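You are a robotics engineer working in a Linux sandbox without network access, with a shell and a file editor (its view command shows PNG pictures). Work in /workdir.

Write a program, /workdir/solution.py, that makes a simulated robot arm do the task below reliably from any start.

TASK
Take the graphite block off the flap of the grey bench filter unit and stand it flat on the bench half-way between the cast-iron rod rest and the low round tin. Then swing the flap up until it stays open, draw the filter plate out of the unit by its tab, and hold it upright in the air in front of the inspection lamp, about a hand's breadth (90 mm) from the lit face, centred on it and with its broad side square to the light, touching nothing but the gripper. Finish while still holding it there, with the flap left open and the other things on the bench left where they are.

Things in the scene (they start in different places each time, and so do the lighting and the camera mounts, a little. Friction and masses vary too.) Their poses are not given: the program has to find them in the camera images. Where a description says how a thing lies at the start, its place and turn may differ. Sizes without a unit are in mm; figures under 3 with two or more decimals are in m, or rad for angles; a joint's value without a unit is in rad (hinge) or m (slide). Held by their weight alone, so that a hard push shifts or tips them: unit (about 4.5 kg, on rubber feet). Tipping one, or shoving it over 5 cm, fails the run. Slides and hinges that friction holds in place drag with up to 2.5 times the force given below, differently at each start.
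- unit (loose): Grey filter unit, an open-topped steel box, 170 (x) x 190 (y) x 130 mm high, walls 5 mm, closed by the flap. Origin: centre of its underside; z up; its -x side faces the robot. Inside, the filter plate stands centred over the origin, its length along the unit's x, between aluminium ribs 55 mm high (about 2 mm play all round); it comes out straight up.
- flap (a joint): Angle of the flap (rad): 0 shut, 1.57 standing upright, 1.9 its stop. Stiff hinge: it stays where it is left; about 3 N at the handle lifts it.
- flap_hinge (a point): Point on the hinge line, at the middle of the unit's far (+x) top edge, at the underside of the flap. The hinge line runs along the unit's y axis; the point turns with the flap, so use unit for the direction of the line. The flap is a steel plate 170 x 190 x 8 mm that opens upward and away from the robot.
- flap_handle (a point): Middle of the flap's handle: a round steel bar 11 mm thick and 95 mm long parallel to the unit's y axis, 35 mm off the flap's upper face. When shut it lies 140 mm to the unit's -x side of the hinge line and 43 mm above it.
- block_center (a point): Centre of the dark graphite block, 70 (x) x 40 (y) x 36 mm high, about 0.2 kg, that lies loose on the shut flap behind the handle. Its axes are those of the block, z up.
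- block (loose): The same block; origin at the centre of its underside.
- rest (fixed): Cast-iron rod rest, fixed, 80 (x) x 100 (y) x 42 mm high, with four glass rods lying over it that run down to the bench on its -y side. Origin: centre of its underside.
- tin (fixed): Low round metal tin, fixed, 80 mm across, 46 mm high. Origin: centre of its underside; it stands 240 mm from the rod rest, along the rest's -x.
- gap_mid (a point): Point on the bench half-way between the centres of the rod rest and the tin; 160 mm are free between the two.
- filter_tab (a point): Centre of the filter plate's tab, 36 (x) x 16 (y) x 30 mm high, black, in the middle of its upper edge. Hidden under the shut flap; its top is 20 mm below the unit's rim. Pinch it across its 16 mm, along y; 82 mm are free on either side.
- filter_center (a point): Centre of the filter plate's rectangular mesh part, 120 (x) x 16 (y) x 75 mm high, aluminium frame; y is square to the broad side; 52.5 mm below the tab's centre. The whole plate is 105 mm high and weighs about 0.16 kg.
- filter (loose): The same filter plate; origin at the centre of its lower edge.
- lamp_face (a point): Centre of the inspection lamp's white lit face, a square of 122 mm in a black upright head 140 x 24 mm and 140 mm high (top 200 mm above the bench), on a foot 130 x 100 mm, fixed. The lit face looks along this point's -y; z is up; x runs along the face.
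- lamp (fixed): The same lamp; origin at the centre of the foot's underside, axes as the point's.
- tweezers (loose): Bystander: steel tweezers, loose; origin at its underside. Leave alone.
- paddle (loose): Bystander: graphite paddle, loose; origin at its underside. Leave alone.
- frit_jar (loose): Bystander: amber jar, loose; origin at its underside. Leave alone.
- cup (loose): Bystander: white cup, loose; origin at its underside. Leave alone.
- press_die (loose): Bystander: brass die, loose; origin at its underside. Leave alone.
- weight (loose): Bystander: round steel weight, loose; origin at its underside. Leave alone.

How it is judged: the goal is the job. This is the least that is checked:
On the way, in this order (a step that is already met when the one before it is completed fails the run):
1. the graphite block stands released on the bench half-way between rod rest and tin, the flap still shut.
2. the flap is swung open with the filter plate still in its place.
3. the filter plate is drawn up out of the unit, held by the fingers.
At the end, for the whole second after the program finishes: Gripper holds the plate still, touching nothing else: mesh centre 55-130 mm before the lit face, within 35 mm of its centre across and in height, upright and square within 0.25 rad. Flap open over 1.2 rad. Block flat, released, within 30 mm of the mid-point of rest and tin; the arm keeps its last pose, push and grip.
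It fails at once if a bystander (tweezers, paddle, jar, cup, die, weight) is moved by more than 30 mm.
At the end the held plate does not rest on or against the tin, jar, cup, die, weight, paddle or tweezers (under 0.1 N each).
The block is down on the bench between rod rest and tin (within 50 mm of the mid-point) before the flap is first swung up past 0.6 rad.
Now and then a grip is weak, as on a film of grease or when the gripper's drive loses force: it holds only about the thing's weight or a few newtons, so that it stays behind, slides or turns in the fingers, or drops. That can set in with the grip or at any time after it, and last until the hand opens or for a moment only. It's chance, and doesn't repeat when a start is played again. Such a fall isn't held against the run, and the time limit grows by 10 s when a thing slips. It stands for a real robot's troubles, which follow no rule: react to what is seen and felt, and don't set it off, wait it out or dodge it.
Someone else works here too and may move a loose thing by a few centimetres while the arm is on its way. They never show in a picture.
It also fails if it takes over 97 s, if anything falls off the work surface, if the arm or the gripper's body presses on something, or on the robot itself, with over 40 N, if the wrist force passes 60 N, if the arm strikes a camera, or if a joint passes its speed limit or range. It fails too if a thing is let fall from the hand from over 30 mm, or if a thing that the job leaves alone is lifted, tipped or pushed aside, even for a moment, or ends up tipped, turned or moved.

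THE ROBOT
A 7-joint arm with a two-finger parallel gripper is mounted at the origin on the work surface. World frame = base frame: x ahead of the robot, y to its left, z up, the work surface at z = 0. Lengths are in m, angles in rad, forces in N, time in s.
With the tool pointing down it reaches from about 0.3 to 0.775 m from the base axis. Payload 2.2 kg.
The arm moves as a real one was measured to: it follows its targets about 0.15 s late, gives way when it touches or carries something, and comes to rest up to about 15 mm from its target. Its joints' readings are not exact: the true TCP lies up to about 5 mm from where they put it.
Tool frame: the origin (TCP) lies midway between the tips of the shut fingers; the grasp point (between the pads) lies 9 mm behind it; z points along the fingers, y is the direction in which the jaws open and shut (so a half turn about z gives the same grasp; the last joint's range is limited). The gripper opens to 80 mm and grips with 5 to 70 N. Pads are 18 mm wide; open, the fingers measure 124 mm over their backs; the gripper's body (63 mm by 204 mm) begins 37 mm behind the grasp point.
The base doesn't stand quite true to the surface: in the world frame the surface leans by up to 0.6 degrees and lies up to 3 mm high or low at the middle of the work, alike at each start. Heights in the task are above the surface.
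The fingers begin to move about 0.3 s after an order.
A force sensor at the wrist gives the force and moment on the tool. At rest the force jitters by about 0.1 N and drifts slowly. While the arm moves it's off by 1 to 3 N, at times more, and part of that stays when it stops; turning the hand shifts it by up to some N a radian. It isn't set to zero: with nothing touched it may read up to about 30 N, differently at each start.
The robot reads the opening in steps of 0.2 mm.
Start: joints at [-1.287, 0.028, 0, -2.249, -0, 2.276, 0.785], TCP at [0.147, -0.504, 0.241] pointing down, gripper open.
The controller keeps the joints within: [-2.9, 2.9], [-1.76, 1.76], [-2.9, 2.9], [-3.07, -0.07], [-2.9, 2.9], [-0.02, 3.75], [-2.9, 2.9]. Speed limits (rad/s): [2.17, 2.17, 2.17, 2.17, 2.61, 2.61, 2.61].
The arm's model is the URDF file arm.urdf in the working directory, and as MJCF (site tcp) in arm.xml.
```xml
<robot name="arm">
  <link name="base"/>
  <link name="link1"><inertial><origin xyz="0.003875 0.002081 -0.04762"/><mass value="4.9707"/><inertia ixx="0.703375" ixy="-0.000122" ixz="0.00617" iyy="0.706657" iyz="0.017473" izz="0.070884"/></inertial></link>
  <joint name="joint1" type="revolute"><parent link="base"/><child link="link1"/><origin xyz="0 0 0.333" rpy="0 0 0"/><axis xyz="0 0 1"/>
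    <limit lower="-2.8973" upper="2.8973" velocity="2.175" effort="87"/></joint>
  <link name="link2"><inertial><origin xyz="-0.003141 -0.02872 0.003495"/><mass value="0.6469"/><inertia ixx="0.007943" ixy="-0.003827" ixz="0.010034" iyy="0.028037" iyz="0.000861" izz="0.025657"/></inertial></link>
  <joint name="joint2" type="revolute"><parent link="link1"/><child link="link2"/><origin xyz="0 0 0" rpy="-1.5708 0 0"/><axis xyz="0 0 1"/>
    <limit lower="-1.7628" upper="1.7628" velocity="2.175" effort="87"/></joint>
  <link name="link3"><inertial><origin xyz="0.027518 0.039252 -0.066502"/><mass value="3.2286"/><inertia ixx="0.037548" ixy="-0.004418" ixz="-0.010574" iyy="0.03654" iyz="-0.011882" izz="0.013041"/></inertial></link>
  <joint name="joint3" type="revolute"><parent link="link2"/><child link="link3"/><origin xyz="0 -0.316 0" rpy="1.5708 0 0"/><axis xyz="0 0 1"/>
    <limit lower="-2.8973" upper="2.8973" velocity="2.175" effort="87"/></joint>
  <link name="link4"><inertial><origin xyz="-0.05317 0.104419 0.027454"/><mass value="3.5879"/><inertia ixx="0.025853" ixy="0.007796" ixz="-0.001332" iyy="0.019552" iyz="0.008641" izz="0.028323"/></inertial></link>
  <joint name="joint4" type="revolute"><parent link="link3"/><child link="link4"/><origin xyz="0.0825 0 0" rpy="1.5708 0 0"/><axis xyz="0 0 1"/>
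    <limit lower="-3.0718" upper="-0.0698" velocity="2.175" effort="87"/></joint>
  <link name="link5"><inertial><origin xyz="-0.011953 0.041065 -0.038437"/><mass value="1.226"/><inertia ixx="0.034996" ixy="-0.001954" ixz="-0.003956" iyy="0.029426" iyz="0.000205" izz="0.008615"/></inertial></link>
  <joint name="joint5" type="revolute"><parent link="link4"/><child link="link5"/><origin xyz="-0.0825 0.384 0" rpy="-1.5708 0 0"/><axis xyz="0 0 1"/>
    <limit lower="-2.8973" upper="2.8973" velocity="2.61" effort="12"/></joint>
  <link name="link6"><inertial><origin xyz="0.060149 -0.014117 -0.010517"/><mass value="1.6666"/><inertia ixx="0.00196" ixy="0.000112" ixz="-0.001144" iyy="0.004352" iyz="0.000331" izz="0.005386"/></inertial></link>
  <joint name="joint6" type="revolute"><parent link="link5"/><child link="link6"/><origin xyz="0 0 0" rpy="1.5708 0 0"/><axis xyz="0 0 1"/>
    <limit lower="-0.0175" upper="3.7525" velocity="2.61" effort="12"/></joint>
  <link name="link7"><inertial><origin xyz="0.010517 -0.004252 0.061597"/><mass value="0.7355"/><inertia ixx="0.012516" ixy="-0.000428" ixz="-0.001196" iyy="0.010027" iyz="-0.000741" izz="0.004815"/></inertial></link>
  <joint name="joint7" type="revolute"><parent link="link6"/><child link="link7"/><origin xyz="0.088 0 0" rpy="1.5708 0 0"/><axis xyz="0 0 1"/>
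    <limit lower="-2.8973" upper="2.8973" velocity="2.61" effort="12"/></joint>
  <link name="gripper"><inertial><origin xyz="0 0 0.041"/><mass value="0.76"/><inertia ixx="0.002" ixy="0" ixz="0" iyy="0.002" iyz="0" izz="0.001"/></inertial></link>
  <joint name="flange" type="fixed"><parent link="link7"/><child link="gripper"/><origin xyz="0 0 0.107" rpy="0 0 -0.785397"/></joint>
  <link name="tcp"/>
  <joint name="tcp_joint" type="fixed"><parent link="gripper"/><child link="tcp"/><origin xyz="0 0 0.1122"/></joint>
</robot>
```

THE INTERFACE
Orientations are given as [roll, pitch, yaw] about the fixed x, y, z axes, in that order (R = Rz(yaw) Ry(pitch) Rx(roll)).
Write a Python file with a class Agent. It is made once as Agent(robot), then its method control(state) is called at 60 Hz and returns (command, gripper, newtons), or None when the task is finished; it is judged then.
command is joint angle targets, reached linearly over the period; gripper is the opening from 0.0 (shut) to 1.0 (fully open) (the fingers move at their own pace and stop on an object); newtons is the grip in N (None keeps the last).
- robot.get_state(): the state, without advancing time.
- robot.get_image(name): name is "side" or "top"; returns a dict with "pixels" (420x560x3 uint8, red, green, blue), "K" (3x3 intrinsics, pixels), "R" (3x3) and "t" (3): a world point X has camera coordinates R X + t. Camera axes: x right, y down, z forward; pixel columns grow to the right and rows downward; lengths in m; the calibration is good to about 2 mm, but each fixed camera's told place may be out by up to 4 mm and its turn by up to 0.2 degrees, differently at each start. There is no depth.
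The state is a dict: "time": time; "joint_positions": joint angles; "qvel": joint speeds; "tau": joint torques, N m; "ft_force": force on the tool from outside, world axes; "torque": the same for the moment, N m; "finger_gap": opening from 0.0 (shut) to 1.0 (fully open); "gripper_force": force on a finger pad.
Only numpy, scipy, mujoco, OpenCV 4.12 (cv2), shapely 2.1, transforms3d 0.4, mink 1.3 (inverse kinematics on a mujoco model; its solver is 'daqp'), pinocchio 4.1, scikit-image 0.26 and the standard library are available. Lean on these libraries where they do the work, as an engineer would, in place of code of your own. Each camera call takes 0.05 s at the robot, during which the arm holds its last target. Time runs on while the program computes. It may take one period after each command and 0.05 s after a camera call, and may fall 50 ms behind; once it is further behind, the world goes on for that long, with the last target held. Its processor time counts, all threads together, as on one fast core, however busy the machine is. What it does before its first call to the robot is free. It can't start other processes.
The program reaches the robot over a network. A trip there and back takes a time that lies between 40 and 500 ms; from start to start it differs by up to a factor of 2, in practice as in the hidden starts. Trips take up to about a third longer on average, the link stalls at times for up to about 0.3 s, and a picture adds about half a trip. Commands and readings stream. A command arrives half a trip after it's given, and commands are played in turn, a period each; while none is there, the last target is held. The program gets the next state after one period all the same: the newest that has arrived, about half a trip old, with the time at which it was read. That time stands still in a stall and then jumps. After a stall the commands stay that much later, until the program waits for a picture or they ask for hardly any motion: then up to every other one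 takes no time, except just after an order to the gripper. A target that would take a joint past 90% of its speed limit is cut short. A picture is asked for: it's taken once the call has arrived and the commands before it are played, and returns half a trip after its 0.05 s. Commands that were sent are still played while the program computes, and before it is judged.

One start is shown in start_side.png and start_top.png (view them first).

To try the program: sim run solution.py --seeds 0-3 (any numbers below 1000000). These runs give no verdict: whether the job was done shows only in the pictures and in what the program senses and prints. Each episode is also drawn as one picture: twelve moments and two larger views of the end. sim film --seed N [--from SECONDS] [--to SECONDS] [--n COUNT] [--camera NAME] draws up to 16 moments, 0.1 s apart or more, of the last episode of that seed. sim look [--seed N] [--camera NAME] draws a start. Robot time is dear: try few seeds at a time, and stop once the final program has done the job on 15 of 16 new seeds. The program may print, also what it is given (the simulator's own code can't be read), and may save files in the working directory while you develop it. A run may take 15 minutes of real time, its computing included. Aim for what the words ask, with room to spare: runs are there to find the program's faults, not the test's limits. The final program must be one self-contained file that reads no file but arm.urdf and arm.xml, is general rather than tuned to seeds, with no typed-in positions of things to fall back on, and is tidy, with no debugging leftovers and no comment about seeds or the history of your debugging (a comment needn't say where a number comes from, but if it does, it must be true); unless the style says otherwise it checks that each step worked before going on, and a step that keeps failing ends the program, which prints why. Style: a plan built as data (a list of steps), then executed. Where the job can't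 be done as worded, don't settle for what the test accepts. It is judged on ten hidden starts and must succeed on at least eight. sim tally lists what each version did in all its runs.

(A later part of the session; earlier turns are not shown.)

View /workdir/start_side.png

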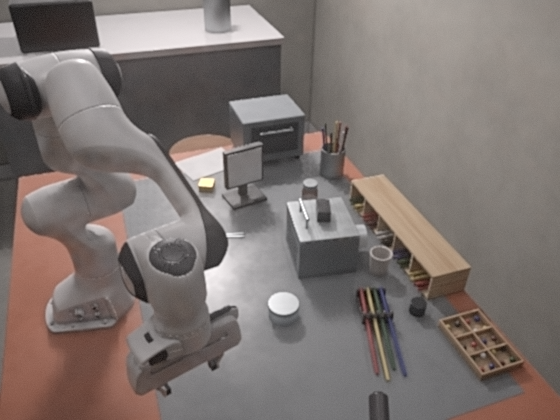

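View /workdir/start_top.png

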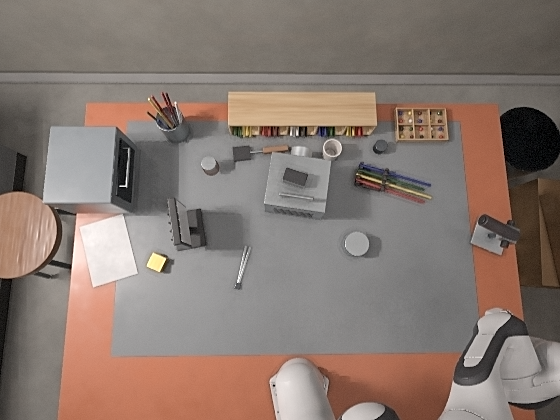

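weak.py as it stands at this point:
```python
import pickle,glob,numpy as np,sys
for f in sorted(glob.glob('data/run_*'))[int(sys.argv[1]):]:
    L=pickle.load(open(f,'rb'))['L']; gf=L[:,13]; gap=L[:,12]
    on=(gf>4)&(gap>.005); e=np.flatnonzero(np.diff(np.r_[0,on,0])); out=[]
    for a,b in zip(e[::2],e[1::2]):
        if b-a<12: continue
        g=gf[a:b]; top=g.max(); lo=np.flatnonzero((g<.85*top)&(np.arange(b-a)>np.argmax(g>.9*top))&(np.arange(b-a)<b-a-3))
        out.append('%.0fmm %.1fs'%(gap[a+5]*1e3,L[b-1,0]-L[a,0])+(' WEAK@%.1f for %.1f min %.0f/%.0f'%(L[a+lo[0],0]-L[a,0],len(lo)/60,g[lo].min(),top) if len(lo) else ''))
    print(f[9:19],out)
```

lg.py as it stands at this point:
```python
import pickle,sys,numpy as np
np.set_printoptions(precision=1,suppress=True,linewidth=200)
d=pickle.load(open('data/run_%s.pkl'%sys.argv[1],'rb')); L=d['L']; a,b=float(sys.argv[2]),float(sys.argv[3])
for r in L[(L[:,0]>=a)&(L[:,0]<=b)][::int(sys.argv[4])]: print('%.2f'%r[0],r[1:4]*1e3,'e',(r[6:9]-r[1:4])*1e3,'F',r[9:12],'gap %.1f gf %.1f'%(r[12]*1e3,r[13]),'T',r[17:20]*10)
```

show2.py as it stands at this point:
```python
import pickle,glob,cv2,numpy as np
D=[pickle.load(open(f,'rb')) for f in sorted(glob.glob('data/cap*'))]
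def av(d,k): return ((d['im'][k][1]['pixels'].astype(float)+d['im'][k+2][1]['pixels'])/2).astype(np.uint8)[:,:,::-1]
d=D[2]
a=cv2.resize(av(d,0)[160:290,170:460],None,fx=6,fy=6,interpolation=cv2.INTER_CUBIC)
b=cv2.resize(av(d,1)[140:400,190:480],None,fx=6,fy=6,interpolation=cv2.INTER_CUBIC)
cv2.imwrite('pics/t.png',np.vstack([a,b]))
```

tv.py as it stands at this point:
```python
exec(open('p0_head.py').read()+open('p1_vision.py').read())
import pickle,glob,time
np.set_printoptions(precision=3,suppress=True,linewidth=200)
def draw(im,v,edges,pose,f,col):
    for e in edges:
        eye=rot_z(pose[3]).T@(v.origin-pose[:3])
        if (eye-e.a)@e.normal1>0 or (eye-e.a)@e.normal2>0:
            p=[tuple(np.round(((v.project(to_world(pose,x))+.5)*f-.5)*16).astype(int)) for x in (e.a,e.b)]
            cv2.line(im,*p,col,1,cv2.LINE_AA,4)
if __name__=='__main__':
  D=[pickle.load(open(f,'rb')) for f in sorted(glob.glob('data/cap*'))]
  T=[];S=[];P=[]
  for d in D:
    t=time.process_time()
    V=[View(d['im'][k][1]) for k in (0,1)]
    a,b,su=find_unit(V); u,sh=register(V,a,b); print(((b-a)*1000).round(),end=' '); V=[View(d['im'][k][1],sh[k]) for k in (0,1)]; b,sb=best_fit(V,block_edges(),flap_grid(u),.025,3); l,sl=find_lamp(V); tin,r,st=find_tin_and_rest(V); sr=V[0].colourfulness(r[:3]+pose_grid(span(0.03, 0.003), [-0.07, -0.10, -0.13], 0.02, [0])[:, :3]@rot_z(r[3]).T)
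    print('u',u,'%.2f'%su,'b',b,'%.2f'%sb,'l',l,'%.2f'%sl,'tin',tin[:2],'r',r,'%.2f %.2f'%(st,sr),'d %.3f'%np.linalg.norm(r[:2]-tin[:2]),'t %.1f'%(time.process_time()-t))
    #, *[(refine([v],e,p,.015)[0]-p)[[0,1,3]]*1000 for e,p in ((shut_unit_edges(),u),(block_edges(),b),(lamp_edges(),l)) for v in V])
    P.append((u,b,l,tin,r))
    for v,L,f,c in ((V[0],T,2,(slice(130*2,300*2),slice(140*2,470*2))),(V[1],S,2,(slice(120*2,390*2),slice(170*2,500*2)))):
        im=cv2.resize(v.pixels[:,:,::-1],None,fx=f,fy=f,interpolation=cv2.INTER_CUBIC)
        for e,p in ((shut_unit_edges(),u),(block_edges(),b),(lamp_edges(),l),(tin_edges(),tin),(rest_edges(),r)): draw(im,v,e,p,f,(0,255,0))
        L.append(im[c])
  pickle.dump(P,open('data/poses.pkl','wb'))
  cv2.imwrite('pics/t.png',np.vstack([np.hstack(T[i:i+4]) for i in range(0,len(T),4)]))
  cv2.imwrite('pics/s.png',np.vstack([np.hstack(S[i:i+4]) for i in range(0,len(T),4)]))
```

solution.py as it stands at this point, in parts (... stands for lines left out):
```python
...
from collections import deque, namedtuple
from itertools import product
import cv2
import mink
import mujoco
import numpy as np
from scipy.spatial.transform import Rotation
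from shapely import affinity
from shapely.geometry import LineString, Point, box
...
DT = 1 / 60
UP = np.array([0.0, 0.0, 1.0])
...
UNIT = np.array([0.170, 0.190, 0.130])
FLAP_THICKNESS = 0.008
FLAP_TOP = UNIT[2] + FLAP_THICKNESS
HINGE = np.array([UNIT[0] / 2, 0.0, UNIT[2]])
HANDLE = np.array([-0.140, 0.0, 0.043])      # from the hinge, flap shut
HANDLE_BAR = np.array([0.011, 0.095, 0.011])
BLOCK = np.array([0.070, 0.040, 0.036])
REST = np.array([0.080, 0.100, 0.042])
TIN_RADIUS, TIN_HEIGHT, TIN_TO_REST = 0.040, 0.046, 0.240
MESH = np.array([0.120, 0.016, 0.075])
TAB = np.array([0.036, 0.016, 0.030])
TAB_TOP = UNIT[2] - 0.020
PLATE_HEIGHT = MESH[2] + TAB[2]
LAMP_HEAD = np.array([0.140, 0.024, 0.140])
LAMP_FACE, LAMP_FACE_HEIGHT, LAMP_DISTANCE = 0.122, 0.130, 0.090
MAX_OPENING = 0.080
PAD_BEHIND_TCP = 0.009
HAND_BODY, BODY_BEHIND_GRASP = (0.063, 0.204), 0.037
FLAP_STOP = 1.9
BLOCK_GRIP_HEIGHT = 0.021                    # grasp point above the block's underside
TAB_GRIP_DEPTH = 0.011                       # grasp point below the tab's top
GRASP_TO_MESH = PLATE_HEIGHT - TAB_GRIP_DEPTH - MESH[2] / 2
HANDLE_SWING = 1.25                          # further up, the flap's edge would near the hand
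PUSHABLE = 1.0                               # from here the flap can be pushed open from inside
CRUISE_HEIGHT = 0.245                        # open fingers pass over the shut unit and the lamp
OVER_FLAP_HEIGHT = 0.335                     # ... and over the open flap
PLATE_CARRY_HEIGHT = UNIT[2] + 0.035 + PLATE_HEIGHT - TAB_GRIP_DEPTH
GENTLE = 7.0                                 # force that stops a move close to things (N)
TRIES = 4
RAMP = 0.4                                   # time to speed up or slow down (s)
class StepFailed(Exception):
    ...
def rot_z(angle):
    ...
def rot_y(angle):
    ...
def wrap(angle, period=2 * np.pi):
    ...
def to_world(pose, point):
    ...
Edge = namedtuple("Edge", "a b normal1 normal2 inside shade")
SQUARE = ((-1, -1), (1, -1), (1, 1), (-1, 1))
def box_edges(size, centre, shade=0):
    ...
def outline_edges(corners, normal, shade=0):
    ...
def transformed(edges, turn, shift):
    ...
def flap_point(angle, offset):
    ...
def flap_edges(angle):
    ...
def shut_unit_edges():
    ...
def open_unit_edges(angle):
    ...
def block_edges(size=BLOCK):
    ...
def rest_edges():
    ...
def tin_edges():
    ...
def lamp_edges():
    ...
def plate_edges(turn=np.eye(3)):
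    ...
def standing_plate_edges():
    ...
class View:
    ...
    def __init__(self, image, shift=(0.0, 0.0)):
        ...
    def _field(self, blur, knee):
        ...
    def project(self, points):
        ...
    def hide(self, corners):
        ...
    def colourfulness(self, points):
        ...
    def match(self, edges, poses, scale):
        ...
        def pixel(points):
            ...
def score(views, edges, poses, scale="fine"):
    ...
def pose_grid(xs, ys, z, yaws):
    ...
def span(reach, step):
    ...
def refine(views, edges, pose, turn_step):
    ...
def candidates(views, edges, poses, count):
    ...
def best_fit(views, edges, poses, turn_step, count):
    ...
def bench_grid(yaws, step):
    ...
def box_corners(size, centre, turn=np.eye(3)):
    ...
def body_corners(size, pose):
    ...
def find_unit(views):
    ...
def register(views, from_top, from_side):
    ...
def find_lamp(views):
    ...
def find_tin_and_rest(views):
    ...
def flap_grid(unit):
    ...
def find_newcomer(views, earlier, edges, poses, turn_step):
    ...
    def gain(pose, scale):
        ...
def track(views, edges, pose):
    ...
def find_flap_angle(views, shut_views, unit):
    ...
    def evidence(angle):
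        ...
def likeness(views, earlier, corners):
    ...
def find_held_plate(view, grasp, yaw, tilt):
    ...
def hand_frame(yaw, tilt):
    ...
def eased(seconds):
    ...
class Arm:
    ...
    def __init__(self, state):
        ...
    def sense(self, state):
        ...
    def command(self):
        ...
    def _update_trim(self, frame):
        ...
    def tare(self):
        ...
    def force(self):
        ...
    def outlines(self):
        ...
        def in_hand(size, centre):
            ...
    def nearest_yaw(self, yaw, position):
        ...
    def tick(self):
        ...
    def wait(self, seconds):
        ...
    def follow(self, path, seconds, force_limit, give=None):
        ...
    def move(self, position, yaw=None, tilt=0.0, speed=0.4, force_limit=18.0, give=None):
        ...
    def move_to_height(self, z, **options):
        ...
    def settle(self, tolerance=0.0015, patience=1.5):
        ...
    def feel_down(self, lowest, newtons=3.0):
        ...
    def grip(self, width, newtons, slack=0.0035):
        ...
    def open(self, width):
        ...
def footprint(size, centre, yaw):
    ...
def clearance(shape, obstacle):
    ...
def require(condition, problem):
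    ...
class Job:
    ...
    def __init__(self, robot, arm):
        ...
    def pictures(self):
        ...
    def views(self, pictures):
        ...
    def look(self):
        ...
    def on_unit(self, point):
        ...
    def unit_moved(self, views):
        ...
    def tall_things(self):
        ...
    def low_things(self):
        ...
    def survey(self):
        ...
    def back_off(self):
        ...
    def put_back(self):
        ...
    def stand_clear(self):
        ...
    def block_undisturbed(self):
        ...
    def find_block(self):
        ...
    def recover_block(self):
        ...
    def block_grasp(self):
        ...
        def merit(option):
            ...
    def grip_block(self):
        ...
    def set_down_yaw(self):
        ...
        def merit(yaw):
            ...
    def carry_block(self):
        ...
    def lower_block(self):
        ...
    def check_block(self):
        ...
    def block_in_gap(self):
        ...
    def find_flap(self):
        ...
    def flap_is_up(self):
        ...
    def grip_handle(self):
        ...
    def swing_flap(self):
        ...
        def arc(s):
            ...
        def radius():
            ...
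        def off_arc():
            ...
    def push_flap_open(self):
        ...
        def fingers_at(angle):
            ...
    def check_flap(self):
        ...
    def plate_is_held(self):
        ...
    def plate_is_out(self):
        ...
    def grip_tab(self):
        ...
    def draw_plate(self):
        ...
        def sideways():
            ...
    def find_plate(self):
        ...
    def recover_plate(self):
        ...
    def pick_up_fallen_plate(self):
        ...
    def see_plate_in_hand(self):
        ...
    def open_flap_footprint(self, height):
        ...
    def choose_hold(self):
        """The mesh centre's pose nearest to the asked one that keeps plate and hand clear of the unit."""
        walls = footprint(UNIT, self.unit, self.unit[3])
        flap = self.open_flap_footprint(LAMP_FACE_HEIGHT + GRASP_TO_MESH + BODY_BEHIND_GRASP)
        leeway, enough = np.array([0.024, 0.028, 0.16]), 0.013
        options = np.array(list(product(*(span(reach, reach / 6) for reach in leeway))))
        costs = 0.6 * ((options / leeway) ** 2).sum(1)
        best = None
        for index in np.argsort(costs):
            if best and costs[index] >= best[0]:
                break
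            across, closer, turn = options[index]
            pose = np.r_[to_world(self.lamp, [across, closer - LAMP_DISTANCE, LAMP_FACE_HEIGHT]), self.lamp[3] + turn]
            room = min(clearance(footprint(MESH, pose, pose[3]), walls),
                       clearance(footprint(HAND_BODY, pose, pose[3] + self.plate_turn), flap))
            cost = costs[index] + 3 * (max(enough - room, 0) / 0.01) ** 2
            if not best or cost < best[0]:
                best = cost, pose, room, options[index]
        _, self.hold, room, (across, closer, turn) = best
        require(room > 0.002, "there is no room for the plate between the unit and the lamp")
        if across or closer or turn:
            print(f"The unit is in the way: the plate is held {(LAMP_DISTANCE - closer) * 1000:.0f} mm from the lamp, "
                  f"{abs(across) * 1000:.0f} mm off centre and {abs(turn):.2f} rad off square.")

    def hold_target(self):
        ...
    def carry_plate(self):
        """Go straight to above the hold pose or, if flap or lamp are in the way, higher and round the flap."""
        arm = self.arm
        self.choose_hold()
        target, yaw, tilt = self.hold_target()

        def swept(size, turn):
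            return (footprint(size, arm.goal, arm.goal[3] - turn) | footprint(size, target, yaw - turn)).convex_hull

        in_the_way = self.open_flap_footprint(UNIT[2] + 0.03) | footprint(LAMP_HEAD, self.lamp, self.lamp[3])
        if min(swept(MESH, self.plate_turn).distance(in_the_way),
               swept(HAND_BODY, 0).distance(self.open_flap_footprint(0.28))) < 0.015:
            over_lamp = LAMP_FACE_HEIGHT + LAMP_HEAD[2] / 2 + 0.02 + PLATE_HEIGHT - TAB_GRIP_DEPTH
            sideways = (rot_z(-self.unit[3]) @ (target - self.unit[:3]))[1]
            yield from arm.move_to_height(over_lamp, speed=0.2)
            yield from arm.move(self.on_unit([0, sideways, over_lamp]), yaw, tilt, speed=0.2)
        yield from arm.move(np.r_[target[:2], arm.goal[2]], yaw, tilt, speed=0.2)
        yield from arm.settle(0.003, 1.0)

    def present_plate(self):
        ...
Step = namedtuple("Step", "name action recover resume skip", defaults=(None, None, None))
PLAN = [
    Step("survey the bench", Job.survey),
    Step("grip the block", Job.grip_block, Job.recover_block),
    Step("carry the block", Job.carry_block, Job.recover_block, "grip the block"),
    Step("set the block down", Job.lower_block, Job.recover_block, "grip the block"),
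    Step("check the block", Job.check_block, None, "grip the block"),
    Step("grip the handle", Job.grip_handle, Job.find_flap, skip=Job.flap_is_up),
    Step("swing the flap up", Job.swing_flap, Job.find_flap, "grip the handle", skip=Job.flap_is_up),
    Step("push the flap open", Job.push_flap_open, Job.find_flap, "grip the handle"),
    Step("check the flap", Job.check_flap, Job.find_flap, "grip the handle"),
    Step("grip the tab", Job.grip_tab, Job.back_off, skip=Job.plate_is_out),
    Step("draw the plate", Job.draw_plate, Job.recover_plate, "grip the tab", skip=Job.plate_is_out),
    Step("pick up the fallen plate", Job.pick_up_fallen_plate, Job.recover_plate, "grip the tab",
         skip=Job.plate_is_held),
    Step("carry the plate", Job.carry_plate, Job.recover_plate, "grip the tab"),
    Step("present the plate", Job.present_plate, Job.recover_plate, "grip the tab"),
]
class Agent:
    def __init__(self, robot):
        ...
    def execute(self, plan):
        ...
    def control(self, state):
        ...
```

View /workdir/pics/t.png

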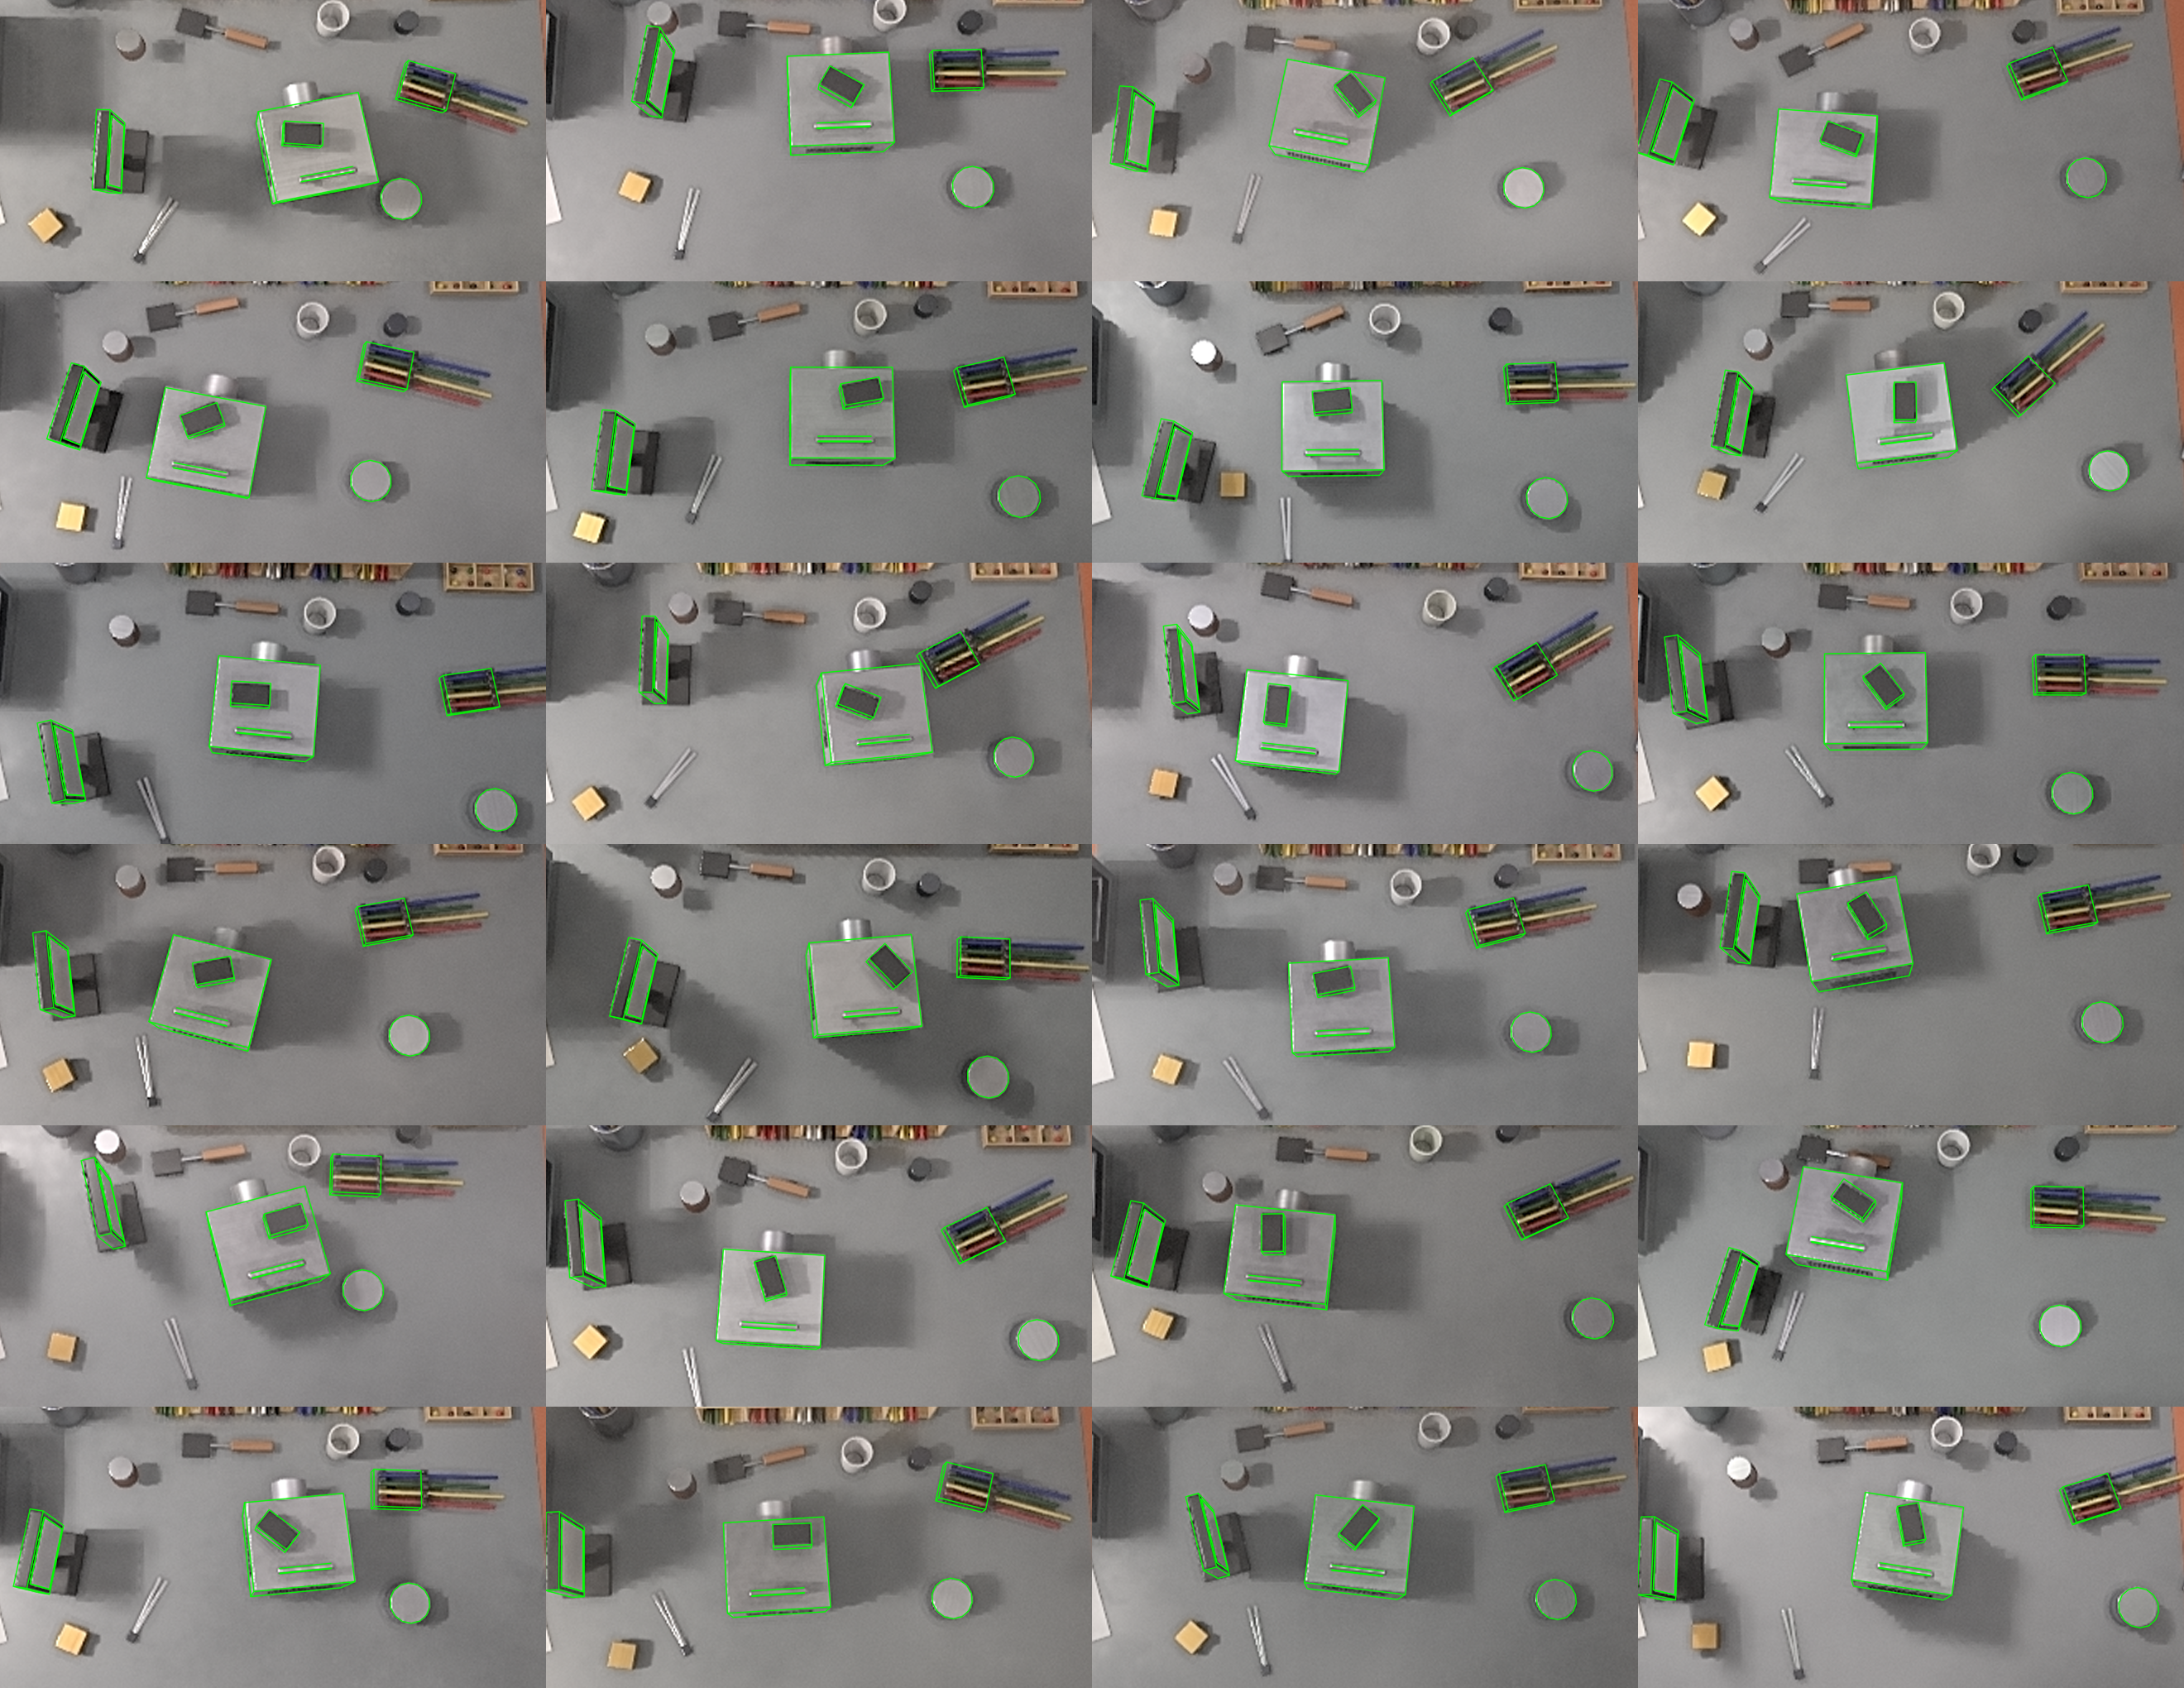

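```bash
cd /workdir; python weak.py -3; python lg.py 7466514851 42.8 46 8; python - <<'E'
import pickle,numpy as np,cv2,glob
T=[]
for id in ['7466516001','7466514866','7466514851']:
    d=pickle.load(open('data/run_%s.pkl'%id,'rb')); I=d['ims']; k=-1
    a=I[2*k]['im']['pixels'][130:290,120:380,::-1]; b=I[2*k+1]['im']['pixels'][110:270,170:430,::-1]
    T.append(cv2.resize(np.hstack([a,b]),None,fx=3,fy=3,interpolation=cv2.INTER_CUBIC)); print(I[2*k]['state']['time'])
cv2.imwrite('pics/t.png',np.vstack(T))
E
cat > th.py <<'E'
exec(open('dev.py').read().split('import pickle')[0])
import pickle
def note(*a):
    if a[0]=='hold': print(i,np.round(a[1][2]*1e3,1),a[1][3].round(3))
class A: goal=np.zeros(5)
for i,(u,b,l,t,r) in enumerate(pickle.load(open('data/poses.pkl','rb'))):
    j=Job(None,A()); j.unit,j.lamp,j.flap=u,l,1.82
    try: j.choose_hold()
    except StepFailed as e: print(e, rot_z(-u[3])@(l-u)[:3], l[3]-u[3])
E
python th.py | grep -v 'in the way'
```

View /workdir/pics/t.png

```text
7466514851 ['40mm 7.6s', '18mm 2.0s', '10mm 1.4s', '16mm 1.1s WEAK@0.2 for 0.9 min 33/59', '16mm 8.3s']
7466514866 ['40mm 9.1s', '14mm 1.5s', '10mm 2.8s', '16mm 2.2s WEAK@1.0 for 0.2 min 12/60', '16mm 6.9s']
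7466516001 ['40mm 1.1s WEAK@0.2 for 0.9 min 7/45', '40mm 8.8s', '10mm 1.9s', '10mm 1.1s', '16mm 1.1s WEAK@0.2 for 0.9 min 17/60', '16mm 7.7s']
42.80 [567.2 -46.2 102.9] e [ 0.4 -0.1 -1.3] F [ 0.1 -0.2 -0. ] gap 38.4 gf 0.0 T [0.9 4.3 3.9]
42.93 [567.2 -46.2 102.9] e [ 0.4 -0.1 -1.3] F [ 0.1 -0.3 -0. ] gap 25.3 gf 0.0 T [0.9 4.4 3.9]
43.07 [567.2 -46.2 102.9] e [ 0.4 -1.1 -1.3] F [ 0.1 -2.5  0.1] gap 15.6 gf 59.2 T [0.6 4.3 3.6]
43.21 [567.2 -46.2 102.9] e [ 0.3 -1.4 -1.3] F [-0.1 -1.9  0.2] gap 15.6 gf 40.7 T [-8.8  4.4  2.7]
43.33 [567.2 -46.4 102.9] e [ 0.3 -1.7 -1.3] F [-0.1  0.5  0.1] gap 15.8 gf 33.3 T [-4.4  4.8  2.9]
43.48 [567.3 -47.2 102.2] e [ 0.2 -0.9 -0.7] F [-0.1  0.7  0.2] gap 15.8 gf 33.2 T [-4.2  4.9  2.9]
43.59 [567.5 -48.  101.6] e [ 0.  -0.1 -0. ] F [-0.1  0.6  0.1] gap 15.8 gf 33.2 T [-3.9  4.7  2.8]
43.73 [567.5 -48.  101.6] e [-0.  0. -0.] F [-0.2  0.5  0.4] gap 15.8 gf 33.2 T [-4.   4.8  2.9]
43.86 [567.5 -48.  101.6] e [-0. -0. -0.] F [-0.1  0.5  0.6] gap 15.8 gf 33.2 T [-4.   4.8  2.9]
44.00 [567.5 -48.  101.6] e [-0.  0. -0.] F [-0.2  0.5  0.7] gap 15.8 gf 33.2 T [-4.   4.9  2.9]
44.14 [567.5 -48.  101.6] e [-0.   0.1 -0. ] F [0.1 1.5 0.4] gap 17.8 gf 0.0 T [1.4 4.3 4. ]
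44.27 [567.5 -48.  101.6] e [-0.2  0.2 -0.2] F [0.2 2.4 0.1] gap 28.6 gf 0.0 T [1.2 4.4 4. ]
44.40 [567.5 -48.  103.9] e [-0.3  0.2 -2.5] F [0.  0.1 0. ] gap 31.6 gf 0.0 T [1.1 4.4 4. ]
44.52 [567.5 -48.  117.2] e [ -0.2   0.2 -15.9] F [0.1 0.1 0.1] gap 31.8 gf 0.0 T [1.1 4.4 4.1]
44.65 [567.5 -48.  141.6] e [  0.    0.2 -39.9] F [-0.1  0.5 -0.5] gap 31.8 gf 0.0 T [1.1 4.7 3.9]
44.79 [567.5 -48.  168.3] e [  3.8  -0.1 -58.2] F [-0.2  0.4 -1.4] gap 31.8 gf 0.0 T [1.  5.1 3.9]
44.94 [567.5 -48.  195. ] e [  9.   -0.6 -58.8] F [ 0.   0.1 -1.1] gap 31.8 gf 0.0 T [1.  4.6 4. ]
45.06 [567.5 -48.  221.1] e [  9.1  -0.6 -57.7] F [0.3 0.2 0.1] gap 31.8 gf 0.0 T [1.1 4.5 3.9]
45.20 [567.5 -48.  239.3] e [  5.7  -0.3 -44.5] F [-0.2  0.4  0.1] gap 31.8 gf 0.0 T [1.1 4.9 3.9]
45.33 [567.5 -48.  244.9] e [  2.4  -0.1 -24.3] F [ 0.   0.4 -0.1] gap 31.8 gf 0.0 T [0.9 4.8 3.9]
45.47 [567.5 -48.  245. ] e [-1.   0.2 -6.4] F [-0.2  0.3  1.1] gap 31.8 gf 0.0 T [0.9 4.7 3.9]
45.60 [567.5 -48.  245. ] e [-4.   0.5 -1.6] F [-0.2  0.5  0.7] gap 31.8 gf 0.0 T [1.1 4.7 3.8]
45.73 [567.5 -48.  245. ] e [-5.5  0.7 -2.3] F [-0.1  0.5  0.1] gap 31.8 gf 0.0 T [0.8 4.7 4. ]
45.87 [567.5 -48.  242.7] e [-5.9  0.7  0.1] F [-0.2 -0.3 -0.1] gap 31.8 gf 0.0 T [1.1 4.6 4. ]
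46.00 [567.4 -47.7 229.2] e [-5.1  0.4 15.3] F [-0.1 -0.4  0. ] gap 31.8 gf 0.0 T [1.1 4.4 4. ]
91.1083
94.4167
83.6417
0 98.9 [0. 0. 0.]
1 69.6 [0. 0. 0.]
2 146.7 [0. 0. 0.]
3 73.9 [0. 0. 0.]
4 41.2 [0. 0. 0.]
5 208.0 [0. 0. 0.]
6 93.5 [0. 0. 0.]
7 96.6 [0. 0. 0.]
8 156.5 [0. 0. 0.]
9 107.4 [0. 0. 0.]
10 2.3 [-0.024  0.028 -0.16 ]
11 62.6 [0. 0. 0.]
12 50.9 [0. 0. 0.]
13 154.8 [0. 0. 0.]
14 40.4 [0. 0. 0.]
15 12.8 [0.    0.023 0.027]
16 3.0 [-0.008  0.028  0.027]
17 55.3 [0. 0. 0.]
18 56.0 [0. 0. 0.]
19 33.3 [0. 0. 0.]
20 213.4 [0. 0. 0.]
21 101.3 [0. 0. 0.]
22 28.1 [0. 0. 0.]
23 225.2 [0. 0. 0.]
```

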